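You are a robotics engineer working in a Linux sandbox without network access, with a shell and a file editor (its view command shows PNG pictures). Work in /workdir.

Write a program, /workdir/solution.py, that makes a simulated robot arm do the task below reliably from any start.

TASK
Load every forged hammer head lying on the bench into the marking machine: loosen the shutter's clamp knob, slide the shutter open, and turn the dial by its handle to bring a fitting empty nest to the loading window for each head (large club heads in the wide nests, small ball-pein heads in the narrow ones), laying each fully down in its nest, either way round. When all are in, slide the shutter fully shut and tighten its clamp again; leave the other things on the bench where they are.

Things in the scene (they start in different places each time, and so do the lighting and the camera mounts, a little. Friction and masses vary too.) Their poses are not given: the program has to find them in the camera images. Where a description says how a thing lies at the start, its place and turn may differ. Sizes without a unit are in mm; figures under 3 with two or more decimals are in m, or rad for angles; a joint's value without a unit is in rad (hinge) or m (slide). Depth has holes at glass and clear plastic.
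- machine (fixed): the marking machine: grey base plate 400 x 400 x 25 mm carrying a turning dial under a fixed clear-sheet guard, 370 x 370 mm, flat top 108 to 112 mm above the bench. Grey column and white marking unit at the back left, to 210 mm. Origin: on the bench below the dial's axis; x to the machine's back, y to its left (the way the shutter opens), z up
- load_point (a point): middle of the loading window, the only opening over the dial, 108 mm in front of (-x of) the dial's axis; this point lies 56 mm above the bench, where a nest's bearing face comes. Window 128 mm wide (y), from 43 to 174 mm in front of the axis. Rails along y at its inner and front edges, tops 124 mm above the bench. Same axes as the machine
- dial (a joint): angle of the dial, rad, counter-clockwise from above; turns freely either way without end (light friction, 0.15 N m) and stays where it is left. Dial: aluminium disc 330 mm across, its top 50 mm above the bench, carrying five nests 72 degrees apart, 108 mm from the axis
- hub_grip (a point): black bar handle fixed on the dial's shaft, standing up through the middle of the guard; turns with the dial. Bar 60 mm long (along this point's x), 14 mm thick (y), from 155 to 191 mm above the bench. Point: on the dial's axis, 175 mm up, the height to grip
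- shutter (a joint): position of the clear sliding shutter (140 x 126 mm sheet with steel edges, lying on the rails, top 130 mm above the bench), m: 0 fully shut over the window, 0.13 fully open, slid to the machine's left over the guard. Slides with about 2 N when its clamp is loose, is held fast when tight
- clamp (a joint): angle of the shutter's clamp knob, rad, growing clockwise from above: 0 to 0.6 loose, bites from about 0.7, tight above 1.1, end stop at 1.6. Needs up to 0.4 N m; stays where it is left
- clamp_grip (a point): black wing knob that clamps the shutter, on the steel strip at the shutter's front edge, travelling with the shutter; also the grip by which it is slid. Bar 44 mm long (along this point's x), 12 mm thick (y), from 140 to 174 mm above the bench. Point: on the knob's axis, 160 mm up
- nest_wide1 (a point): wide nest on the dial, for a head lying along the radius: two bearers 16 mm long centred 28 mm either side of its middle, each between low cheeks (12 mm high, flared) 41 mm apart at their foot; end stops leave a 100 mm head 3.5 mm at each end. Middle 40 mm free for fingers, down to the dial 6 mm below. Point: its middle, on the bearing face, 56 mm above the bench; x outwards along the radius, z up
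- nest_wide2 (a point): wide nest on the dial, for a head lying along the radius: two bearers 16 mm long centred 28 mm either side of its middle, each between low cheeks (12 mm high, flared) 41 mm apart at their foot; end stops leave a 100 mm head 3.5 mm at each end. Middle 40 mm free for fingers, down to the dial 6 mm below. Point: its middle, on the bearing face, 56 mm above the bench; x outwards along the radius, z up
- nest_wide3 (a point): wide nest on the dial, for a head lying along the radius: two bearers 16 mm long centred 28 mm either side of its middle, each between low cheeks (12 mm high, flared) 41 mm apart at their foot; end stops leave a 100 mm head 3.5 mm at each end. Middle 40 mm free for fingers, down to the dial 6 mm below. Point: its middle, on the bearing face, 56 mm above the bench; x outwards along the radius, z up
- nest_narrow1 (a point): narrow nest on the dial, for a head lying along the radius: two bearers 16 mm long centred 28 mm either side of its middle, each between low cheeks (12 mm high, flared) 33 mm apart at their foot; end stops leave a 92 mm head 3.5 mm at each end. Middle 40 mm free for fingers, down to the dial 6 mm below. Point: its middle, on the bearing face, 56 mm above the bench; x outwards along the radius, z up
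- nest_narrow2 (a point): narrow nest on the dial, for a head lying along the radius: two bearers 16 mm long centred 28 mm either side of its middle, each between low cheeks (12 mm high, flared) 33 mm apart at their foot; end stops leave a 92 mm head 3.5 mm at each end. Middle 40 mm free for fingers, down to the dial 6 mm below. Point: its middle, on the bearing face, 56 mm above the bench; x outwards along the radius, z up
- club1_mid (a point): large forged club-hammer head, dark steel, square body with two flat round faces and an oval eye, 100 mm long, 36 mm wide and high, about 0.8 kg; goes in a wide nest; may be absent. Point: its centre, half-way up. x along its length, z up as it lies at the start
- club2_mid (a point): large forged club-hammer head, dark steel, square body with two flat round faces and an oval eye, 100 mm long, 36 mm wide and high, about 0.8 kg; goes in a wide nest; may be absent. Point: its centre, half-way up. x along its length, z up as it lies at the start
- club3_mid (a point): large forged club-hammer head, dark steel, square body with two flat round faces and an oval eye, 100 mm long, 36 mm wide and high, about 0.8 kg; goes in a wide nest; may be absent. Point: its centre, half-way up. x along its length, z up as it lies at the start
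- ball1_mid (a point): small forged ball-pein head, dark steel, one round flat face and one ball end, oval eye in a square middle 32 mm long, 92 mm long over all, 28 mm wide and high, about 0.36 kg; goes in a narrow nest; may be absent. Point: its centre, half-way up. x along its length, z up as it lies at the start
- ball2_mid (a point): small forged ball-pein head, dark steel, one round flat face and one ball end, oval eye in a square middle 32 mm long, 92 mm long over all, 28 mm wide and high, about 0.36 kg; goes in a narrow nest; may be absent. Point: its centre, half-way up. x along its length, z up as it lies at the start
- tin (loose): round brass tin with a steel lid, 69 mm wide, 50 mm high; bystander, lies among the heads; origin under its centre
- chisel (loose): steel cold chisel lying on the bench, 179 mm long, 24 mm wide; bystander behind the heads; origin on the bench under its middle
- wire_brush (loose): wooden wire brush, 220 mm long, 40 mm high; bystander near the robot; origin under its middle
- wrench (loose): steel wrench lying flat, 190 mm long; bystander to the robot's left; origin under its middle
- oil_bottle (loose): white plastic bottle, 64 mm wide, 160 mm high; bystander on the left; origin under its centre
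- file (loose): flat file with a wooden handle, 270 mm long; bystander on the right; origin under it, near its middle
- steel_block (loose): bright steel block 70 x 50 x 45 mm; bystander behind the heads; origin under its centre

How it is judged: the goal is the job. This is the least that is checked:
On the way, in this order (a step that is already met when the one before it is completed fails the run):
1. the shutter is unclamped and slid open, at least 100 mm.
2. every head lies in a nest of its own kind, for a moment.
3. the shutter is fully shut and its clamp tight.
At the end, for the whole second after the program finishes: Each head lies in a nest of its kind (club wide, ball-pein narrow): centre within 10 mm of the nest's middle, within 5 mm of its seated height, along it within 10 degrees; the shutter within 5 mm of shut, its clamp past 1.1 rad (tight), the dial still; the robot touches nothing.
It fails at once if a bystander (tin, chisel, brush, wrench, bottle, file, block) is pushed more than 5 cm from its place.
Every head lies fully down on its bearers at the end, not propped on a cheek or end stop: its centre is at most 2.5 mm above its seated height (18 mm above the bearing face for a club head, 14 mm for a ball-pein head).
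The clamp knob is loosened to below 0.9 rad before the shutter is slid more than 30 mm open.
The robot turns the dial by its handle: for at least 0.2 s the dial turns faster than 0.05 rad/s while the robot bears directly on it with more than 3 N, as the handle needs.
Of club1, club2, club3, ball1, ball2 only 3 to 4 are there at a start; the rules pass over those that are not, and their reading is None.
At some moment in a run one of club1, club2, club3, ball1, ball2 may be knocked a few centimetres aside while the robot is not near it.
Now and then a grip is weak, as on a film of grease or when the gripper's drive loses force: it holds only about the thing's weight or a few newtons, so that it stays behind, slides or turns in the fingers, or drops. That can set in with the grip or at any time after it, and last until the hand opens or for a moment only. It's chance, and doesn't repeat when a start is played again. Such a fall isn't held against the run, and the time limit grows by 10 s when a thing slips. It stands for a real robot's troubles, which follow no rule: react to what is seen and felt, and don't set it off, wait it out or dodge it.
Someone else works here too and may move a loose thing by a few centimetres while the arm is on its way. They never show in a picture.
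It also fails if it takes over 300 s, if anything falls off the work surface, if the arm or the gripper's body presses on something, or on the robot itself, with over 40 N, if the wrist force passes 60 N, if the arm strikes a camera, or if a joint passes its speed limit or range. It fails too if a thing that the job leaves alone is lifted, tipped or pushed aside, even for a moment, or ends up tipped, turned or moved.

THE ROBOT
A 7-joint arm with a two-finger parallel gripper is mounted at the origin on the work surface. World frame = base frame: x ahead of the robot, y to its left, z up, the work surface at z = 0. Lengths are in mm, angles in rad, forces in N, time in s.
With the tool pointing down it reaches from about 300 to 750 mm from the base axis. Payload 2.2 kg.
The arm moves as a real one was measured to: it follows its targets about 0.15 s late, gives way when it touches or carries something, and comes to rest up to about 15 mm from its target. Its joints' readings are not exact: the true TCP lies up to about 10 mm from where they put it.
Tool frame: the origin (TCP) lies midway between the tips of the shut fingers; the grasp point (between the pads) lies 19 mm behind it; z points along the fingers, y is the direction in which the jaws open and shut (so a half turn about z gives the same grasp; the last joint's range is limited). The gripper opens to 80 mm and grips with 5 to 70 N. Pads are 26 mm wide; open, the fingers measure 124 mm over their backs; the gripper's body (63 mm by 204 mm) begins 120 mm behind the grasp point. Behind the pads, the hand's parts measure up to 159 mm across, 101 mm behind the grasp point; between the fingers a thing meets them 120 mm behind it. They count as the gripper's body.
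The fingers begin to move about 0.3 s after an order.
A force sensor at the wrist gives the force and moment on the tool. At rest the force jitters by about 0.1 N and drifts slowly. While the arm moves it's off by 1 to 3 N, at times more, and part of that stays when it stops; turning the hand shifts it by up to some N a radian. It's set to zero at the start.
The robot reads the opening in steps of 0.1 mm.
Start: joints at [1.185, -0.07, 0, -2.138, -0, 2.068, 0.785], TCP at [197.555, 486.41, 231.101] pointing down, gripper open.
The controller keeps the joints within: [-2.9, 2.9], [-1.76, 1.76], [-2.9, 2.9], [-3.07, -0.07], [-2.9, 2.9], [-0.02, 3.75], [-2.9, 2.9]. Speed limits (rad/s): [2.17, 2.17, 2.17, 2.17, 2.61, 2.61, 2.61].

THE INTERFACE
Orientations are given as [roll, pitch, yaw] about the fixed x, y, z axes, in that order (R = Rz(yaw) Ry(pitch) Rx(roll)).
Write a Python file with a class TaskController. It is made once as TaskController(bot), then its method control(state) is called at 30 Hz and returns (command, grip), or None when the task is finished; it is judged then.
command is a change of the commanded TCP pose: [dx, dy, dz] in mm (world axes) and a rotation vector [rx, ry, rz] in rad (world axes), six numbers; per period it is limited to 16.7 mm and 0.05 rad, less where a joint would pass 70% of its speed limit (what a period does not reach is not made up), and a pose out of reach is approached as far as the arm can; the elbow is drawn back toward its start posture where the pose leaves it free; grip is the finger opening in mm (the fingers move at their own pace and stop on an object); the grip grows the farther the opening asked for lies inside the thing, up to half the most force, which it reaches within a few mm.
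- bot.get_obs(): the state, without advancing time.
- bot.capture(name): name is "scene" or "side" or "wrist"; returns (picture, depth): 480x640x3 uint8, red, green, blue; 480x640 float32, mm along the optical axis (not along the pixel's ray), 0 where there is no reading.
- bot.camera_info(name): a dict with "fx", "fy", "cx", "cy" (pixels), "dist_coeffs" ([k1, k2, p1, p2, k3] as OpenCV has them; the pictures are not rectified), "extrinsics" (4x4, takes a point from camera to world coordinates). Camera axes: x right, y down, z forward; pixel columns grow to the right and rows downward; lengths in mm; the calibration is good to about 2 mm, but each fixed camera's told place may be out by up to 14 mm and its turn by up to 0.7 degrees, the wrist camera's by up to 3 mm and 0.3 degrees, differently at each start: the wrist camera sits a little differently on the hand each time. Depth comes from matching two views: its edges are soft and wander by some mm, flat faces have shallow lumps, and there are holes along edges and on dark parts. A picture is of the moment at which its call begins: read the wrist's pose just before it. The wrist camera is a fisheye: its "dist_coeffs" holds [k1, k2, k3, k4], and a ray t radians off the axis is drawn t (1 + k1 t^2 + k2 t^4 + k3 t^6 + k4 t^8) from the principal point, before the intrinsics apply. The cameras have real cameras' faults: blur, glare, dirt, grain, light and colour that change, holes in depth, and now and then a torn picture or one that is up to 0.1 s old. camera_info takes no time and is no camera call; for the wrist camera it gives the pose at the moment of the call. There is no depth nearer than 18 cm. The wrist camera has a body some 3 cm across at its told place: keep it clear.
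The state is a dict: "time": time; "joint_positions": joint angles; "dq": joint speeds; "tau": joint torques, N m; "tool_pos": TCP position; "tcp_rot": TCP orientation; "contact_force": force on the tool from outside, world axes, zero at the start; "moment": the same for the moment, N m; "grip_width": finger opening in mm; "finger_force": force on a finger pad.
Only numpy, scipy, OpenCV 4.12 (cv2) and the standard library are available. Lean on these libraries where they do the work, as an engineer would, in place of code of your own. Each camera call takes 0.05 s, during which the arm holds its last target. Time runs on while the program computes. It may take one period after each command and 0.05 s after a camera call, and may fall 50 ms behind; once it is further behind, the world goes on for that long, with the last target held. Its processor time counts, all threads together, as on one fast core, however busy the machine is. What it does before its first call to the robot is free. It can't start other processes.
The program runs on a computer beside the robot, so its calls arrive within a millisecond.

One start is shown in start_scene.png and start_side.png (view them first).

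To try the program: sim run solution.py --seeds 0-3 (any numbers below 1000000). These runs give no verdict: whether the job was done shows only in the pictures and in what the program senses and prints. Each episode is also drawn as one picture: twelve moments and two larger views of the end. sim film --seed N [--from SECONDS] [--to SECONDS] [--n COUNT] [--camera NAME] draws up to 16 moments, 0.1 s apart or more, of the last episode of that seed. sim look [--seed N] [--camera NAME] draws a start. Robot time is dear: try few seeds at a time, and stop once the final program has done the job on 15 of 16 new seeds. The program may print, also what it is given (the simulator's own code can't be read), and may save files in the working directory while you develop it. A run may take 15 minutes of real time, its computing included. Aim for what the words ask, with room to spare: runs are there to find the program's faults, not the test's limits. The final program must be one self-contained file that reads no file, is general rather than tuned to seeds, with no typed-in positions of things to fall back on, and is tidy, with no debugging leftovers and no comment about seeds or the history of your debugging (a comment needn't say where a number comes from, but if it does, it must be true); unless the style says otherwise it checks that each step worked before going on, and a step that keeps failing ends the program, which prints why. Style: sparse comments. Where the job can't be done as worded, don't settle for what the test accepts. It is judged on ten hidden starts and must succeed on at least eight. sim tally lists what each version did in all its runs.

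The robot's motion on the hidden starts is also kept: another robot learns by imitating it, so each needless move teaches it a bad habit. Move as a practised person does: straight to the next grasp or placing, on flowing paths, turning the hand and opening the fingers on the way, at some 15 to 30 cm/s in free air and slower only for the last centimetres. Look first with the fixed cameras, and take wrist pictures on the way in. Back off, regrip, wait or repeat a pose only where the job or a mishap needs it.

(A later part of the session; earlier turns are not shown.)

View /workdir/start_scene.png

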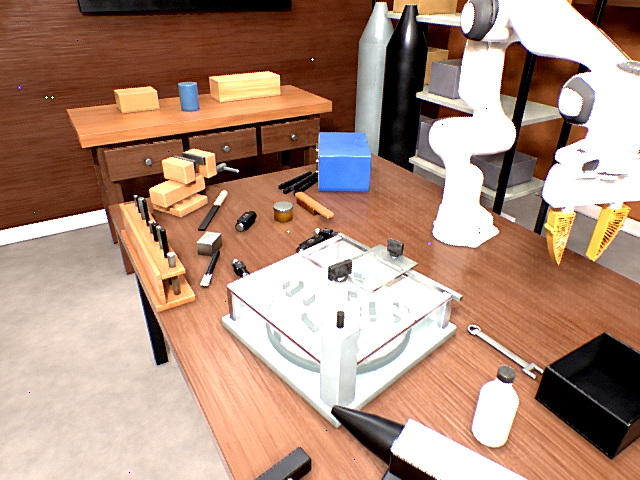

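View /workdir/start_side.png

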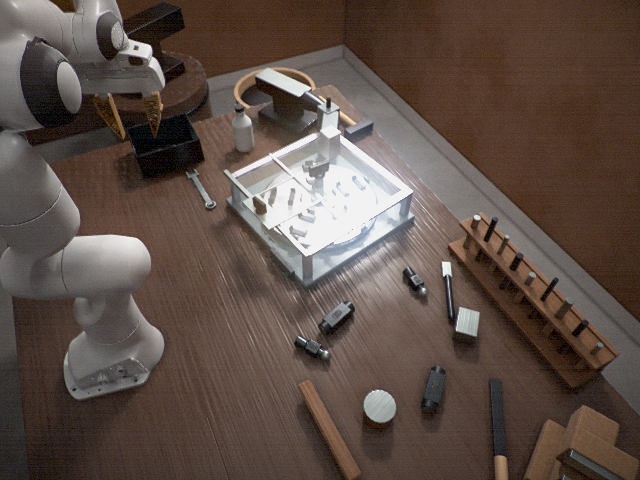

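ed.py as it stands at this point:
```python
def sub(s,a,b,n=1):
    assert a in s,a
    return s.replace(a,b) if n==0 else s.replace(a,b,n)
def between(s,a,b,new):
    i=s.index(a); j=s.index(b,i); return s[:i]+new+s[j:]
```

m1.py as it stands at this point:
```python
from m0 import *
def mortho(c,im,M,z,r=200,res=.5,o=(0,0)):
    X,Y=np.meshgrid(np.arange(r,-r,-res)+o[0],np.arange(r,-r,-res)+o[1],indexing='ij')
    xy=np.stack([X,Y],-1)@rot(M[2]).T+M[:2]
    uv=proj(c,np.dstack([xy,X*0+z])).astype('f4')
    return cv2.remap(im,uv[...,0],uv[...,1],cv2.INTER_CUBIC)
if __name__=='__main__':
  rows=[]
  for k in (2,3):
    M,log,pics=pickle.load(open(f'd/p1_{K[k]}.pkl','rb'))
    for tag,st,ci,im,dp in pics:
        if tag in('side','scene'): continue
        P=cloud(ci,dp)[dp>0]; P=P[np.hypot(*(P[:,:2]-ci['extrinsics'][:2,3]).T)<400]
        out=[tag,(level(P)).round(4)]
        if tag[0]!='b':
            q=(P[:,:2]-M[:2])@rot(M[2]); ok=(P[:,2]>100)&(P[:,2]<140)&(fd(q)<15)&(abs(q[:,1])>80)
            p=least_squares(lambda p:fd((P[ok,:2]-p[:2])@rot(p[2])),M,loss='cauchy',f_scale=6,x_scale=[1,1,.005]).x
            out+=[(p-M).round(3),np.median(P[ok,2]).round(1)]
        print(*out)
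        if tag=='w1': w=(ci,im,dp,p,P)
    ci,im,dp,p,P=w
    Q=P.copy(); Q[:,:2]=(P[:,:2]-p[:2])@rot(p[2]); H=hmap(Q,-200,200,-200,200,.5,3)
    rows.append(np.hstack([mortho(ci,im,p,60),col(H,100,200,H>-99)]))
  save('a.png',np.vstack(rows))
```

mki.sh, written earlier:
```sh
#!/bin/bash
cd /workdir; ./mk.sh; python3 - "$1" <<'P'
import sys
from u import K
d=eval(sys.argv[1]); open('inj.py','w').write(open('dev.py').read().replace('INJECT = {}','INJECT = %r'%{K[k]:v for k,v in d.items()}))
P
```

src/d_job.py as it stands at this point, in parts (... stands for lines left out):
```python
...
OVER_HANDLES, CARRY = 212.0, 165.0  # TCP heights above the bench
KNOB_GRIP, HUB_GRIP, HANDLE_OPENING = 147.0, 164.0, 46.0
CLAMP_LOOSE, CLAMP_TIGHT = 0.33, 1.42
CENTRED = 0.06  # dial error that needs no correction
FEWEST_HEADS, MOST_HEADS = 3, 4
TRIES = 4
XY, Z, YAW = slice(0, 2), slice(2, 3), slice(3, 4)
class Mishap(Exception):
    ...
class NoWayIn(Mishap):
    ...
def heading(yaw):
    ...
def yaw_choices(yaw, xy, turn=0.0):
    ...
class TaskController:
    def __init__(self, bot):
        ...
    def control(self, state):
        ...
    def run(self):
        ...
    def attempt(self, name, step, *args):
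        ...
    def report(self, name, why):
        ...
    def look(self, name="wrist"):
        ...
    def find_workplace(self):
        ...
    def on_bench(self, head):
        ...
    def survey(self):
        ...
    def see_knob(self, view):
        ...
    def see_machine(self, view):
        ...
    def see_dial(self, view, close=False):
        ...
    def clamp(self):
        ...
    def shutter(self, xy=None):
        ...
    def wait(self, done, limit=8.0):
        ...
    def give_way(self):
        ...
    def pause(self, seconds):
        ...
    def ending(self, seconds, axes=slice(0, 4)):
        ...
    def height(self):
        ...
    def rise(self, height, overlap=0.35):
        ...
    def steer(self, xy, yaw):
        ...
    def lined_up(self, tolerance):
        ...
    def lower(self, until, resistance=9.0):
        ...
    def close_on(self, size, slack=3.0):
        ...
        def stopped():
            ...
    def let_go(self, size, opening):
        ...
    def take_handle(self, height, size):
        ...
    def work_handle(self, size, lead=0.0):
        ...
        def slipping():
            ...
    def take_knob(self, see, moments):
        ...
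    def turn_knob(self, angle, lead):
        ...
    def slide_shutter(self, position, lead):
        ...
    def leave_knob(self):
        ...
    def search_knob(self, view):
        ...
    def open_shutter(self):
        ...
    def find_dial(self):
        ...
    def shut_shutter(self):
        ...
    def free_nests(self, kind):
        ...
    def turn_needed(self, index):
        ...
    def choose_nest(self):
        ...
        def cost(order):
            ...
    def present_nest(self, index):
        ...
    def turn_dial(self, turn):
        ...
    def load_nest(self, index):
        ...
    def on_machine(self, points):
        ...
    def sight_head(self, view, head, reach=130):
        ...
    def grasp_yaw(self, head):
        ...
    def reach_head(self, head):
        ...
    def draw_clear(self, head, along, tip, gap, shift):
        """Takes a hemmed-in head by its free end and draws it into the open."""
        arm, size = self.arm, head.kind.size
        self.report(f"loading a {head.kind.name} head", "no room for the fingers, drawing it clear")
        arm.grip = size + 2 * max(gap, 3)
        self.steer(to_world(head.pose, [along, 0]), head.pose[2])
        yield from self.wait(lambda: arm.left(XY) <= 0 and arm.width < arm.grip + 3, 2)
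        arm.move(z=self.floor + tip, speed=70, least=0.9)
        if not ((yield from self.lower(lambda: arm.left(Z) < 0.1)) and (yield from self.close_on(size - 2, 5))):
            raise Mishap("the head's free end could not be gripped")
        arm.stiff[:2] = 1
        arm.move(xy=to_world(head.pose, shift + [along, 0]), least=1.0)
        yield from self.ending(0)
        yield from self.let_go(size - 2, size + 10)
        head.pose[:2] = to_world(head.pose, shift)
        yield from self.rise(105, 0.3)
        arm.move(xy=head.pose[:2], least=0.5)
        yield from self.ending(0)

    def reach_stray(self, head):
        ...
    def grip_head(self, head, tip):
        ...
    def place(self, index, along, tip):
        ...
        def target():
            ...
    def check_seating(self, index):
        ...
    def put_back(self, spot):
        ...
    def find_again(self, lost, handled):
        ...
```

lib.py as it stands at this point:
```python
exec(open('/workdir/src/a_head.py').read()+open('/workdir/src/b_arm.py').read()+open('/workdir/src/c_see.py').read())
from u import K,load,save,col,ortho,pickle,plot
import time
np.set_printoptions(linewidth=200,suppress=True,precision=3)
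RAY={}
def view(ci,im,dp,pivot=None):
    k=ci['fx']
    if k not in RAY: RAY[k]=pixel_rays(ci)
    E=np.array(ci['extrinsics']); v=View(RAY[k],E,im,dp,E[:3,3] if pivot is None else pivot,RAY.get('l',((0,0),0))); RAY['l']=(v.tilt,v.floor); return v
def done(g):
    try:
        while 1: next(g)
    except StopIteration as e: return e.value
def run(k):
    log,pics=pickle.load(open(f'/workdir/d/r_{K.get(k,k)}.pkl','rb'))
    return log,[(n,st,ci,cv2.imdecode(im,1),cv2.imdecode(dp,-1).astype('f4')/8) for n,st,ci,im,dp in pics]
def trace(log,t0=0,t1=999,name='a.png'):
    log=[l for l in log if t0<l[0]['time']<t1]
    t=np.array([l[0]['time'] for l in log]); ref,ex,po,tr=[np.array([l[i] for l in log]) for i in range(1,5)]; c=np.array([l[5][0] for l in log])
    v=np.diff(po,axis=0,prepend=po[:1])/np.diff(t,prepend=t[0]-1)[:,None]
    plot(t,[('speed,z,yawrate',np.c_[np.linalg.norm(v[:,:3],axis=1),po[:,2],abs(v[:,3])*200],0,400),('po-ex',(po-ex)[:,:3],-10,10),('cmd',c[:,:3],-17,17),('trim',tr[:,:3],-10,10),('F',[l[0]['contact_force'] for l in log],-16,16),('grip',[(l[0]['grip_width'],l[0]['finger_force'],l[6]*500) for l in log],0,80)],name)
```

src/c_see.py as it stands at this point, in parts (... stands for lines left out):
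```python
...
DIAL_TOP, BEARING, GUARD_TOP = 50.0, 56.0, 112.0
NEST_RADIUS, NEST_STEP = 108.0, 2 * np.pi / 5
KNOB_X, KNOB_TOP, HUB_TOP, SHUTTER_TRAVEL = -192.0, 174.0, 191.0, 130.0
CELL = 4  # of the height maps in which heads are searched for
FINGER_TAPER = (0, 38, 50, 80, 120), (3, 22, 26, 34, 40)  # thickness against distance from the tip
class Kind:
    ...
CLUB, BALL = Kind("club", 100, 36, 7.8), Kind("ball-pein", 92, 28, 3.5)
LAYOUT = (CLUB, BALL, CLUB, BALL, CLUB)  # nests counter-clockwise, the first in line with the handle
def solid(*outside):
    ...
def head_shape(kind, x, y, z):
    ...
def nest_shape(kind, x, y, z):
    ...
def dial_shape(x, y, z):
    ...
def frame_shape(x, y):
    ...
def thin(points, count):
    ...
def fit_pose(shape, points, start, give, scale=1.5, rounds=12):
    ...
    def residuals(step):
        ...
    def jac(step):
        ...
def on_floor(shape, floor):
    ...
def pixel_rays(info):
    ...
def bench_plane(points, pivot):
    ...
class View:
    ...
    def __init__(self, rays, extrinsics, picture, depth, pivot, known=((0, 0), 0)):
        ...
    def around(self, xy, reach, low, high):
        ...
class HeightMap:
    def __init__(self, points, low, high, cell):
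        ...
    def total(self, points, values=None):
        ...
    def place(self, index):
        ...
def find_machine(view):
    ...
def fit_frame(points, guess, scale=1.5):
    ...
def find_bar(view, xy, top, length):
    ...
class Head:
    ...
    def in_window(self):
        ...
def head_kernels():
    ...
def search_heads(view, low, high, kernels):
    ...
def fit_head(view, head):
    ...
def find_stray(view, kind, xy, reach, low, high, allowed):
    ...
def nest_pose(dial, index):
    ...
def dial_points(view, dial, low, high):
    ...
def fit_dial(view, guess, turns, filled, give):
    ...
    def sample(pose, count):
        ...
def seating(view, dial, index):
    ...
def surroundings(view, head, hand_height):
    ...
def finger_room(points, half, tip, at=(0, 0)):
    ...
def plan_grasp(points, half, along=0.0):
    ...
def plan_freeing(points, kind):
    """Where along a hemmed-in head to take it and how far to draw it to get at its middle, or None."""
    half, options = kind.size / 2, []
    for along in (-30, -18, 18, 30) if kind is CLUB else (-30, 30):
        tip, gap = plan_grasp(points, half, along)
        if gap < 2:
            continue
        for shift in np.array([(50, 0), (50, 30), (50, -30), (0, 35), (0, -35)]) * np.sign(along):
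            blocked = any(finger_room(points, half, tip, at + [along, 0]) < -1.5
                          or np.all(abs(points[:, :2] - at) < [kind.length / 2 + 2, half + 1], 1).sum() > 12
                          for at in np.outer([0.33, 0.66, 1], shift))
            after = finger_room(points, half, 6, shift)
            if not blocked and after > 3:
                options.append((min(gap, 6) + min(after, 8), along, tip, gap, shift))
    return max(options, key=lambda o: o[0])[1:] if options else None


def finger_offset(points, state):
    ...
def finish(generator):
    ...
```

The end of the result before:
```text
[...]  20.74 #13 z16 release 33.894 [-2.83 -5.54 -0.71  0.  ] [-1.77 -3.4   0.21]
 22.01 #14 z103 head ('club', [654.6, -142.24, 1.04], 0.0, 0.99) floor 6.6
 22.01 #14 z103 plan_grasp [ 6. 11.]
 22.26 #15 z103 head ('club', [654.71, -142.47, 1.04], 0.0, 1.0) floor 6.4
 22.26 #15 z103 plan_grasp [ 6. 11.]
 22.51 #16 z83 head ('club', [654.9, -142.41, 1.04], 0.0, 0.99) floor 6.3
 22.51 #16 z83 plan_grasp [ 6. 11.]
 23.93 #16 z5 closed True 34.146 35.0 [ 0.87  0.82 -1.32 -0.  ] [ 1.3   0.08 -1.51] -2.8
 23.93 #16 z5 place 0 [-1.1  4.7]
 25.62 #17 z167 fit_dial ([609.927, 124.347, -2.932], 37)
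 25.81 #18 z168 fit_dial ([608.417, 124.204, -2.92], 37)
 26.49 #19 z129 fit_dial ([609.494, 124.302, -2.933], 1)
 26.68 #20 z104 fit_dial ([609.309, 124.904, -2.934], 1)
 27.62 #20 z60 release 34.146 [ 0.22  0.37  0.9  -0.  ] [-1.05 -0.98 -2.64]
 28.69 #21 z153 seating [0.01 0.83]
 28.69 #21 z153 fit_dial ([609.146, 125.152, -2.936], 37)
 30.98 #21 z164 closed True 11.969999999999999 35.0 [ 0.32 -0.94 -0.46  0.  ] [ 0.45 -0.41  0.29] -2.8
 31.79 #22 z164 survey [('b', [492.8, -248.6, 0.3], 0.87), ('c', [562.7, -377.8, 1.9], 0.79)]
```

```bash
cd /workdir; awk '$1>19' d/r_110347.txt; awk '$1>17 && $1<26' d/r_108490.txt; python3 -c "
from lib import *
a=run(16)[1]; b=run(22)[1]
save('a.png',np.vstack([np.hstack([p[3] for p in a[-3:]]),np.hstack([b[i][3] for i in (13,14,15)])]))"
```

View /workdir/pics/a.png

```text
 19.88 #12 z166 INJECT ('drop', -330)
 20.21 #12 z166 WEAK 8.7 27.216 [-252.72 -235.09] ball-pein
 20.64 #12 z169 !! loading a ball-pein head the head slipped out of the fingers
 20.64 #12 z169 release 20.16 [ -8.64 -48.1    4.07  -0.04] [-0.23 -0.22  0.63]
 22.01 #13 z213 find_stray None
 22.09 #13 z213 head None floor 5.4
 22.96 #14 z214 find_stray None
 23.04 #14 z214 head None floor 5.2
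 23.32 #15 z213 survey [('c', [390.9, -367.7, 0.3], 0.9), ('c', [546.4, -402.1, 0.2], 0.87)]
 17.31 #12 z104 INJECT ('drop', -400)
 17.64 #12 z166 WEAK 9.8 27.216 [-263.91 -272.61] ball-pein
 18.07 #12 z171 !! loading a ball-pein head the head slipped out of the fingers
 18.07 #12 z171 release 20.285999999999998 [-17.27 -53.89   6.26  -0.05] [-2.05 -0.11 -0.23]
 19.44 #13 z213 find_stray None
 19.52 #13 z213 head ('ball-pein', [409.0, -227.04, 0.55], 0.0, 0.87) floor 1.8
 20.43 #14 z208 head ('ball-pein', [409.64, -228.68, 0.56], 0.0, 0.92) floor 1.4
 20.43 #14 z208 plan_grasp [13.  -3.3]
 20.43 #14 z208 plan_grasp [ 6. 11.]
 20.43 #14 z208 plan_grasp [ 13.  -16.2]
 20.43 #14 z208 plan_freeing (-30, 6.0, 11.0, array([-50,   0]))
 20.43 #14 z208 !! loading a ball-pein head no room for the fingers, drawing it clear
 23.54 #14 z6 closed False 20.412 35.0 [ 0.09 -0.21 -0.25  0.  ] [ 0.11  0.   -0.23] 0.3
 23.54 #14 z6 !! loading a ball-pein head the head's free end could not be gripped
 23.54 #14 z6 release 20.412 [ 0.09 -0.21 -0.25  0.  ] [ 0.11  0.   -0.23]
 25.02 #15 z120 head ('ball-pein', [409.37, -228.98, 0.55], 0.0, 0.99) floor 1.8
 25.48 #16 z119 head ('ball-pein', [409.47, -229.13, 0.57], 0.0, 1.0) floor 1.9
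 25.48 #16 z119 plan_grasp [13. -6.]
 25.48 #16 z119 plan_grasp [ 6. 11.]
 25.48 #16 z119 plan_grasp [ 13.  -17.1]
 25.48 #16 z119 plan_freeing (-30, 6.0, 11.0, array([-50,   0]))
 25.48 #16 z119 !! loading a ball-pein head no room for the fingers, drawing it clear
```

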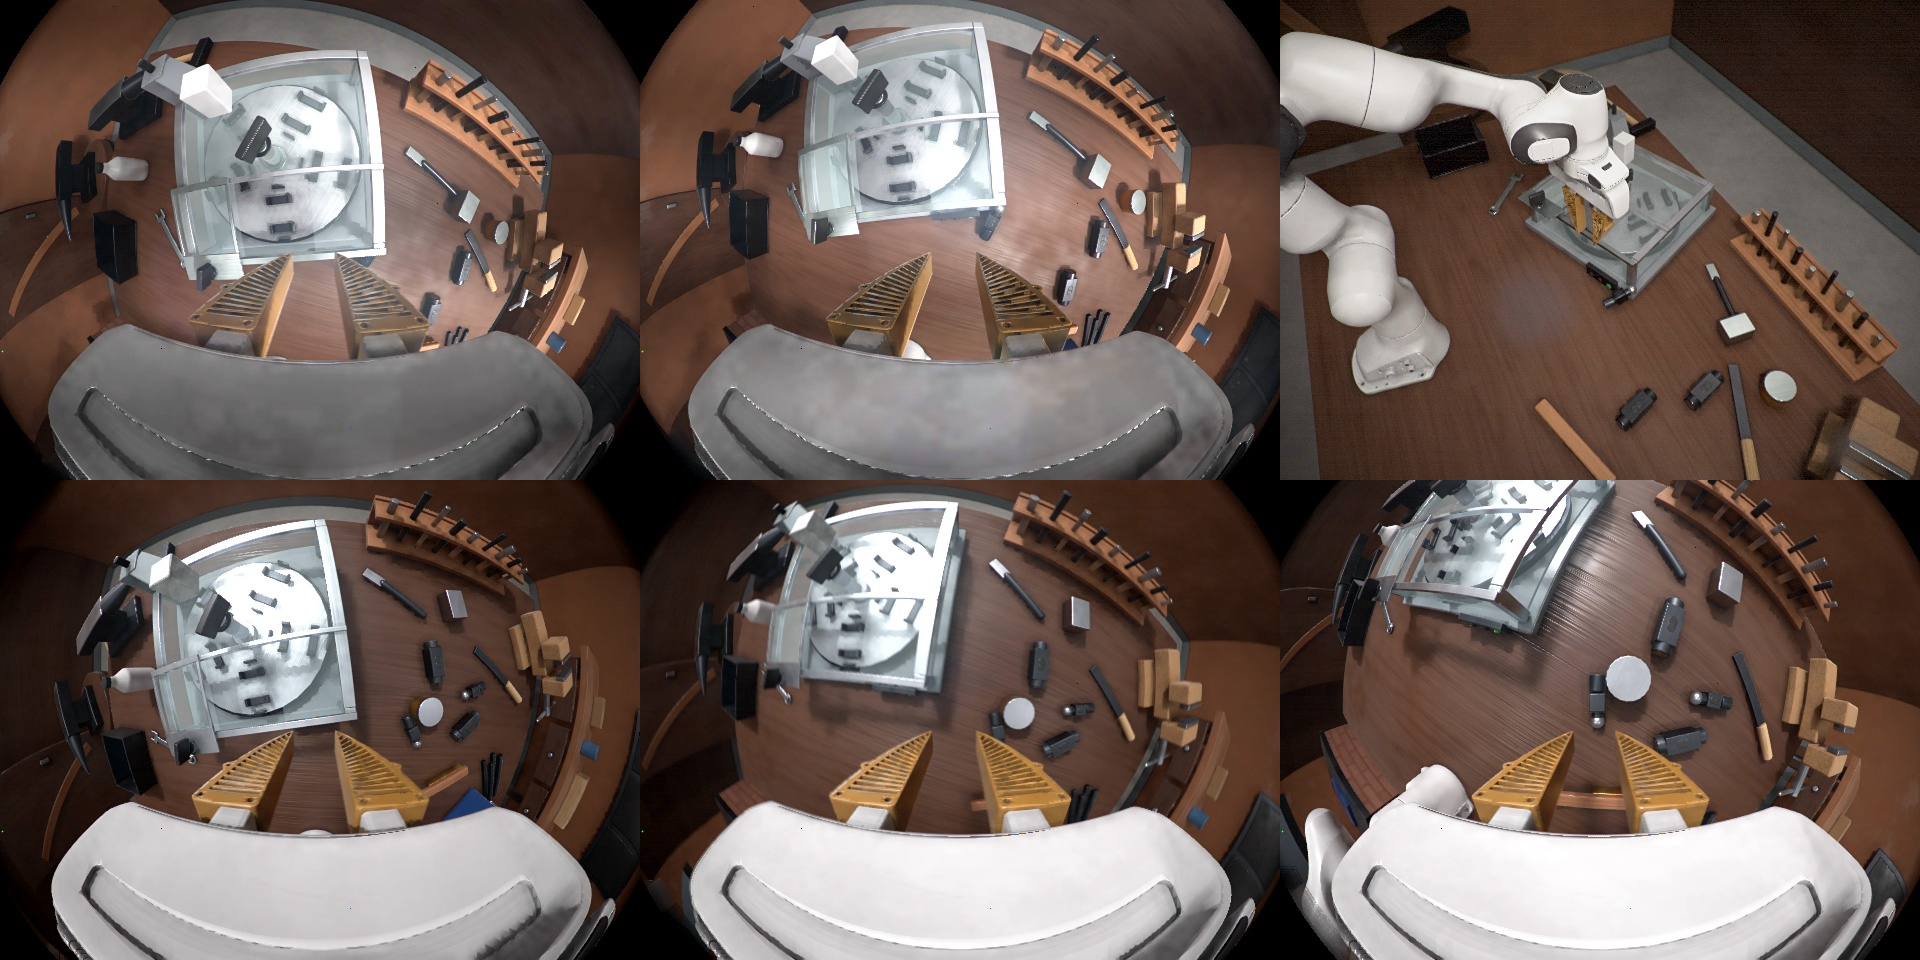

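```bash
cd /workdir; python3 - <<'E'
from ed import *
s=open('src/d_job.py').read()
s=sub(s,"self.close_on(size - 2, 5)","self.close_on(size - 6, 9)")
s=sub(s,"self.let_go(size - 2, size + 10)","self.let_go(arm.width, size + 10)")
open('src/d_job.py','w').write(s)
s=open('src/c_see.py').read()
s=sub(s,"else (-30, 30):","else (-32, 32):")
open('src/c_see.py','w').write(s)
E
./mki.sh "{22:[('drop',-400)]}"; sim run inj.py --seeds 22-22 | grep -v drawn; sim run dev.py --seeds 23-29 | grep -v drawn; python3 acc.py 23 24 25 26 27 28 29; python3 -c "
from lib import *
trace(run(24)[0],0,42)"
```

View /workdir/pics/a.png

```text
seed 22: ran (81.93 s, 0.42 s of it while the program computed)
  peaks (forces smoothed over 0.04 s; joint_speed as a share of its limit): {'wrist_N': 12.08, 'joint_speed': 0.56}
  printed:
        17.30 #12 z104 INJECT ('drop', -400)
        17.63 #12 z166 WEAK 9.8 27.216 [-263.59 -273.09] ball-pein
    18.1 s, loading a ball-pein head: the head slipped out of the fingers
    Done: 4 heads loaded, shutter shut and clamped.
    key 108490
1 run
seed 23: ran (60.38 s, 0.4 s of it while the program computed)
  peaks (forces smoothed over 0.04 s; joint_speed as a share of its limit): {'wrist_N': 9.13, 'joint_speed': 0.55}; upsets: ['club3 was moved 27 mm at 14.1 s', 'ball2 knocked at 36.3 s']
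  printed:
    Done: 3 heads loaded, shutter shut and clamped.
    key 107851
seed 24: ran (74.38 s, 0.42 s of it while the program computed)
  peaks (forces smoothed over 0.04 s; joint_speed as a share of its limit): {'wrist_N': 13.04, 'joint_speed': 0.56}; upsets: ['club1 was moved 35 mm at 27.6 s', 'club2 knocked at 34.9 s']
  printed:
    Done: 4 heads loaded, shutter shut and clamped.
    key 109041
seed 25: ran (75.66 s, 0.42 s of it while the program computed)
  peaks (forces smoothed over 0.04 s; joint_speed as a share of its limit): {'wrist_N': 12.5, 'joint_speed': 0.57}
  printed:
    Done: 4 heads loaded, shutter shut and clamped.
    key 108110
seed 26: ran (83.33 s, 0.49 s of it while the program computed)
  peaks (forces smoothed over 0.04 s; joint_speed as a share of its limit): {'wrist_N': 11.57, 'joint_speed': 0.56}; upsets: ['club1 knocked at 61.2 s']
  printed:
    32.6 s, loading a club head: the head slipped out of the fingers
    36.5 s, loading a club head: the head slipped out of the fingers
    Done: 4 heads loaded, shutter shut and clamped.
    key 108726
seed 27: ran (64.68 s, 0.37 s of it while the program computed)
  peaks (forces smoothed over 0.04 s; joint_speed as a share of its limit): {'wrist_N': 11.12, 'joint_speed': 0.56}; upsets: ['club1 was moved 32 mm at 14.7 s']
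  printed:
        31.52 #23 z29 WEAK 2.5 21.042 [-142.08 -315.35] ball-pein
    31.5 s, loading a ball-pein head: the head slipped out of the fingers
    Done: 3 heads loaded, shutter shut and clamped.
    key 109823
seed 28: ran (79.02 s, 0.4 s of it while the program computed)
  peaks (forces smoothed over 0.04 s; joint_speed as a share of its limit): {'wrist_N': 12.06, 'joint_speed': 0.56}; upsets: ['club3 knocked at 33.1 s']
  printed:
    33.5 s, loading a club head: the nest is too far to the side of the window
    Done: 3 heads loaded, shutter shut and clamped.
    key 107416
seed 29: ran (64.55 s, 0.5 s of it while the program computed)
  peaks (forces smoothed over 0.04 s; joint_speed as a share of its limit): {'wrist_N': 9.49, 'joint_speed': 0.56}; upsets: ['ball1 knocked at 25.2 s']
  printed:
    Done: 3 heads loaded, shutter shut and clamped.
    key 111157
7 run
23 [('b', [0.5, 0.3], -0.016), ('c', [1.2, 0.2], -0.038), ('b', [0.3, -0.3], -0.012)]
24 [('c', [1.1, -0.7], 0.022), ('b', [-1.6, -1.5], 0.039), ('c', [-0.1, -0.5], 0.013), ('c', [0.7, 0.1], 0.003)]
25 [('b', [-0.0, 0.0], -0.004), ('c', [0.0, -0.0], 0.002), ('b', [-0.2, 0.0], -0.01), ('c', [1.5, -0.1], -0.007)]
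26 [('b', [0.2, -0.2], -0.008), ('c', [0.9, 1.0], -0.007), ('c', [-0.2, -0.0], 0.004), ('b', [-0.9, -0.4], -0.003)]
27 [('c', [-0.0, -0.4], 0.003), ('b', [-1.9, -0.4], 0.004), ('c', [-0.4, -0.6], 0.004)]
28 [('c', [0.0, -0.5], 0.005), ('c', [0.2, -1.6], 0.01), ('b', [-0.7, -0.7], 0.026)]
29 [('c', [1.8, 1.3], -0.012), ('b', [-1.9, -0.4], -0.013), ('b', [-0.2, -0.8], -0.015)]
```

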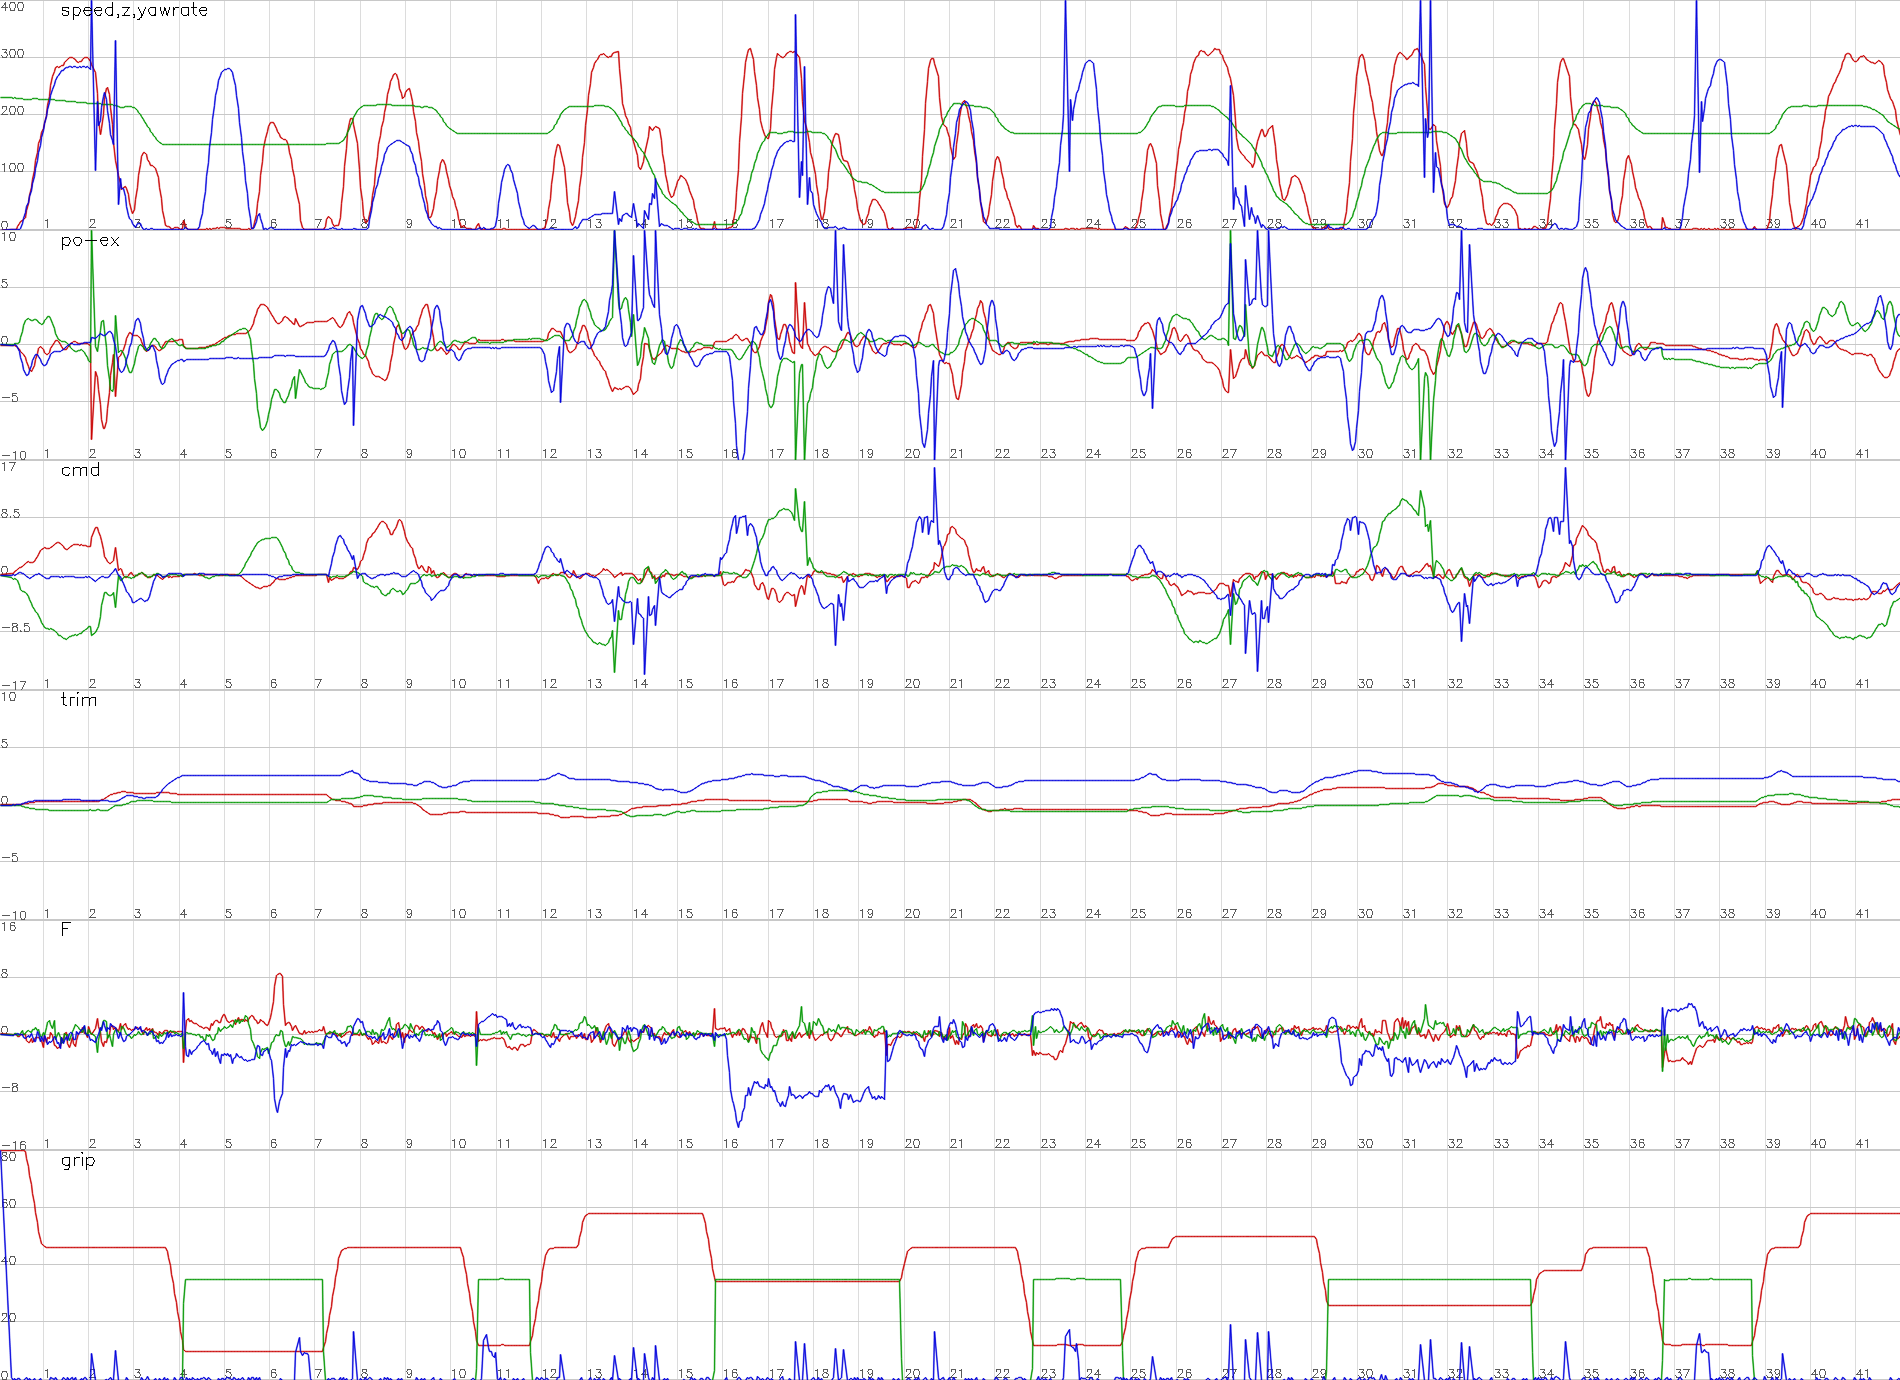

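```bash
cd /workdir; cat > fin.py <<'E'
from lib import *
from m1 import mortho
import sys,re
T=[]
for k in map(int,sys.argv[1:]):
    log,pics=run(k); L=open(f'd/r_{K.get(k,k)}.txt').read().split('\n')
    kn=[l for l in L if ' knob ' in l][-1]; M=np.array(eval(kn[kn.rindex('['):])); n=int([l for l in L if ' seating ' in l][-1].split()[1][1:]); print(k,kn[:60])
    t=mortho(pics[n][2],pics[n][3],M,72,175,.75); g=cv2.cvtColor(t,cv2.COLOR_RGB2GRAY); t=np.dstack([cv2.createCLAHE(3,(4,4)).apply(g)]*3); cv2.putText(t,str(k),(5,25),0,.9,(255,0,0),2); T.append(t)
T+=[T[0]*0]*(-len(T)%4); save('a.png',np.vstack([np.hstack(T[i:i+4]) for i in range(0,len(T),4)]))
E
python3 fin.py 3 6 7 8 10 11 13 15 23 24 28 29; grep -h -B3 -A1 "too far" d/r_107416.txt
```

View /workdir/pics/a.png

```text
3  63.83 #42 z199 knob True [-191.43   -2.97] 1.42 [604.967, 1
6  60.01 #43 z199 knob True [-191.13   -2.55] 1.44 [636.187, 1
7  76.79 #53 z199 knob True [-191.03   -2.36] 1.42 [617.318, 1
8  76.65 #54 z199 knob True [-190.8    -2.82] 1.44 [617.79, 20
10  63.98 #46 z199 knob True [-190.88   -1.57] 1.43 [614.23, 15
11  82.71 #68 z199 knob True [-191.43   -1.61] 1.41 [619.924, 1
13  69.96 #48 z201 knob True [-191.63   -2.47] 1.36 [601.91, 15
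15  69.04 #50 z200 knob True [-190.82   -2.71] 1.43 [608.355, 1
23  58.72 #42 z199 knob True [-191.19   -0.54] 1.44 [609.55, 17
24  72.64 #53 z200 knob True [-190.58   -2.51] 1.46 [609.485, 1
28  77.31 #50 z200 knob True [-191.39   -3.64] 1.46 [621.863, 1
29  62.88 #42 z199 knob True [-190.93   -1.09] 1.41 [576.666, 2
 30.94 #23 z5 place 4 [0.6 5.1]
 33.21 #24 z165 fit_dial ([623.954, 122.084, -1.637], 37)
 33.49 #25 z165 fit_dial ([623.946, 122.824, -1.722], 37)
 33.49 #25 z165 !! loading a club head the nest is too far to the side of the window
 37.11 #25 z8 release 34.272 [-0.47 -0.12  2.55 -0.  ] [-0.17 -0.15 -8.22]
```

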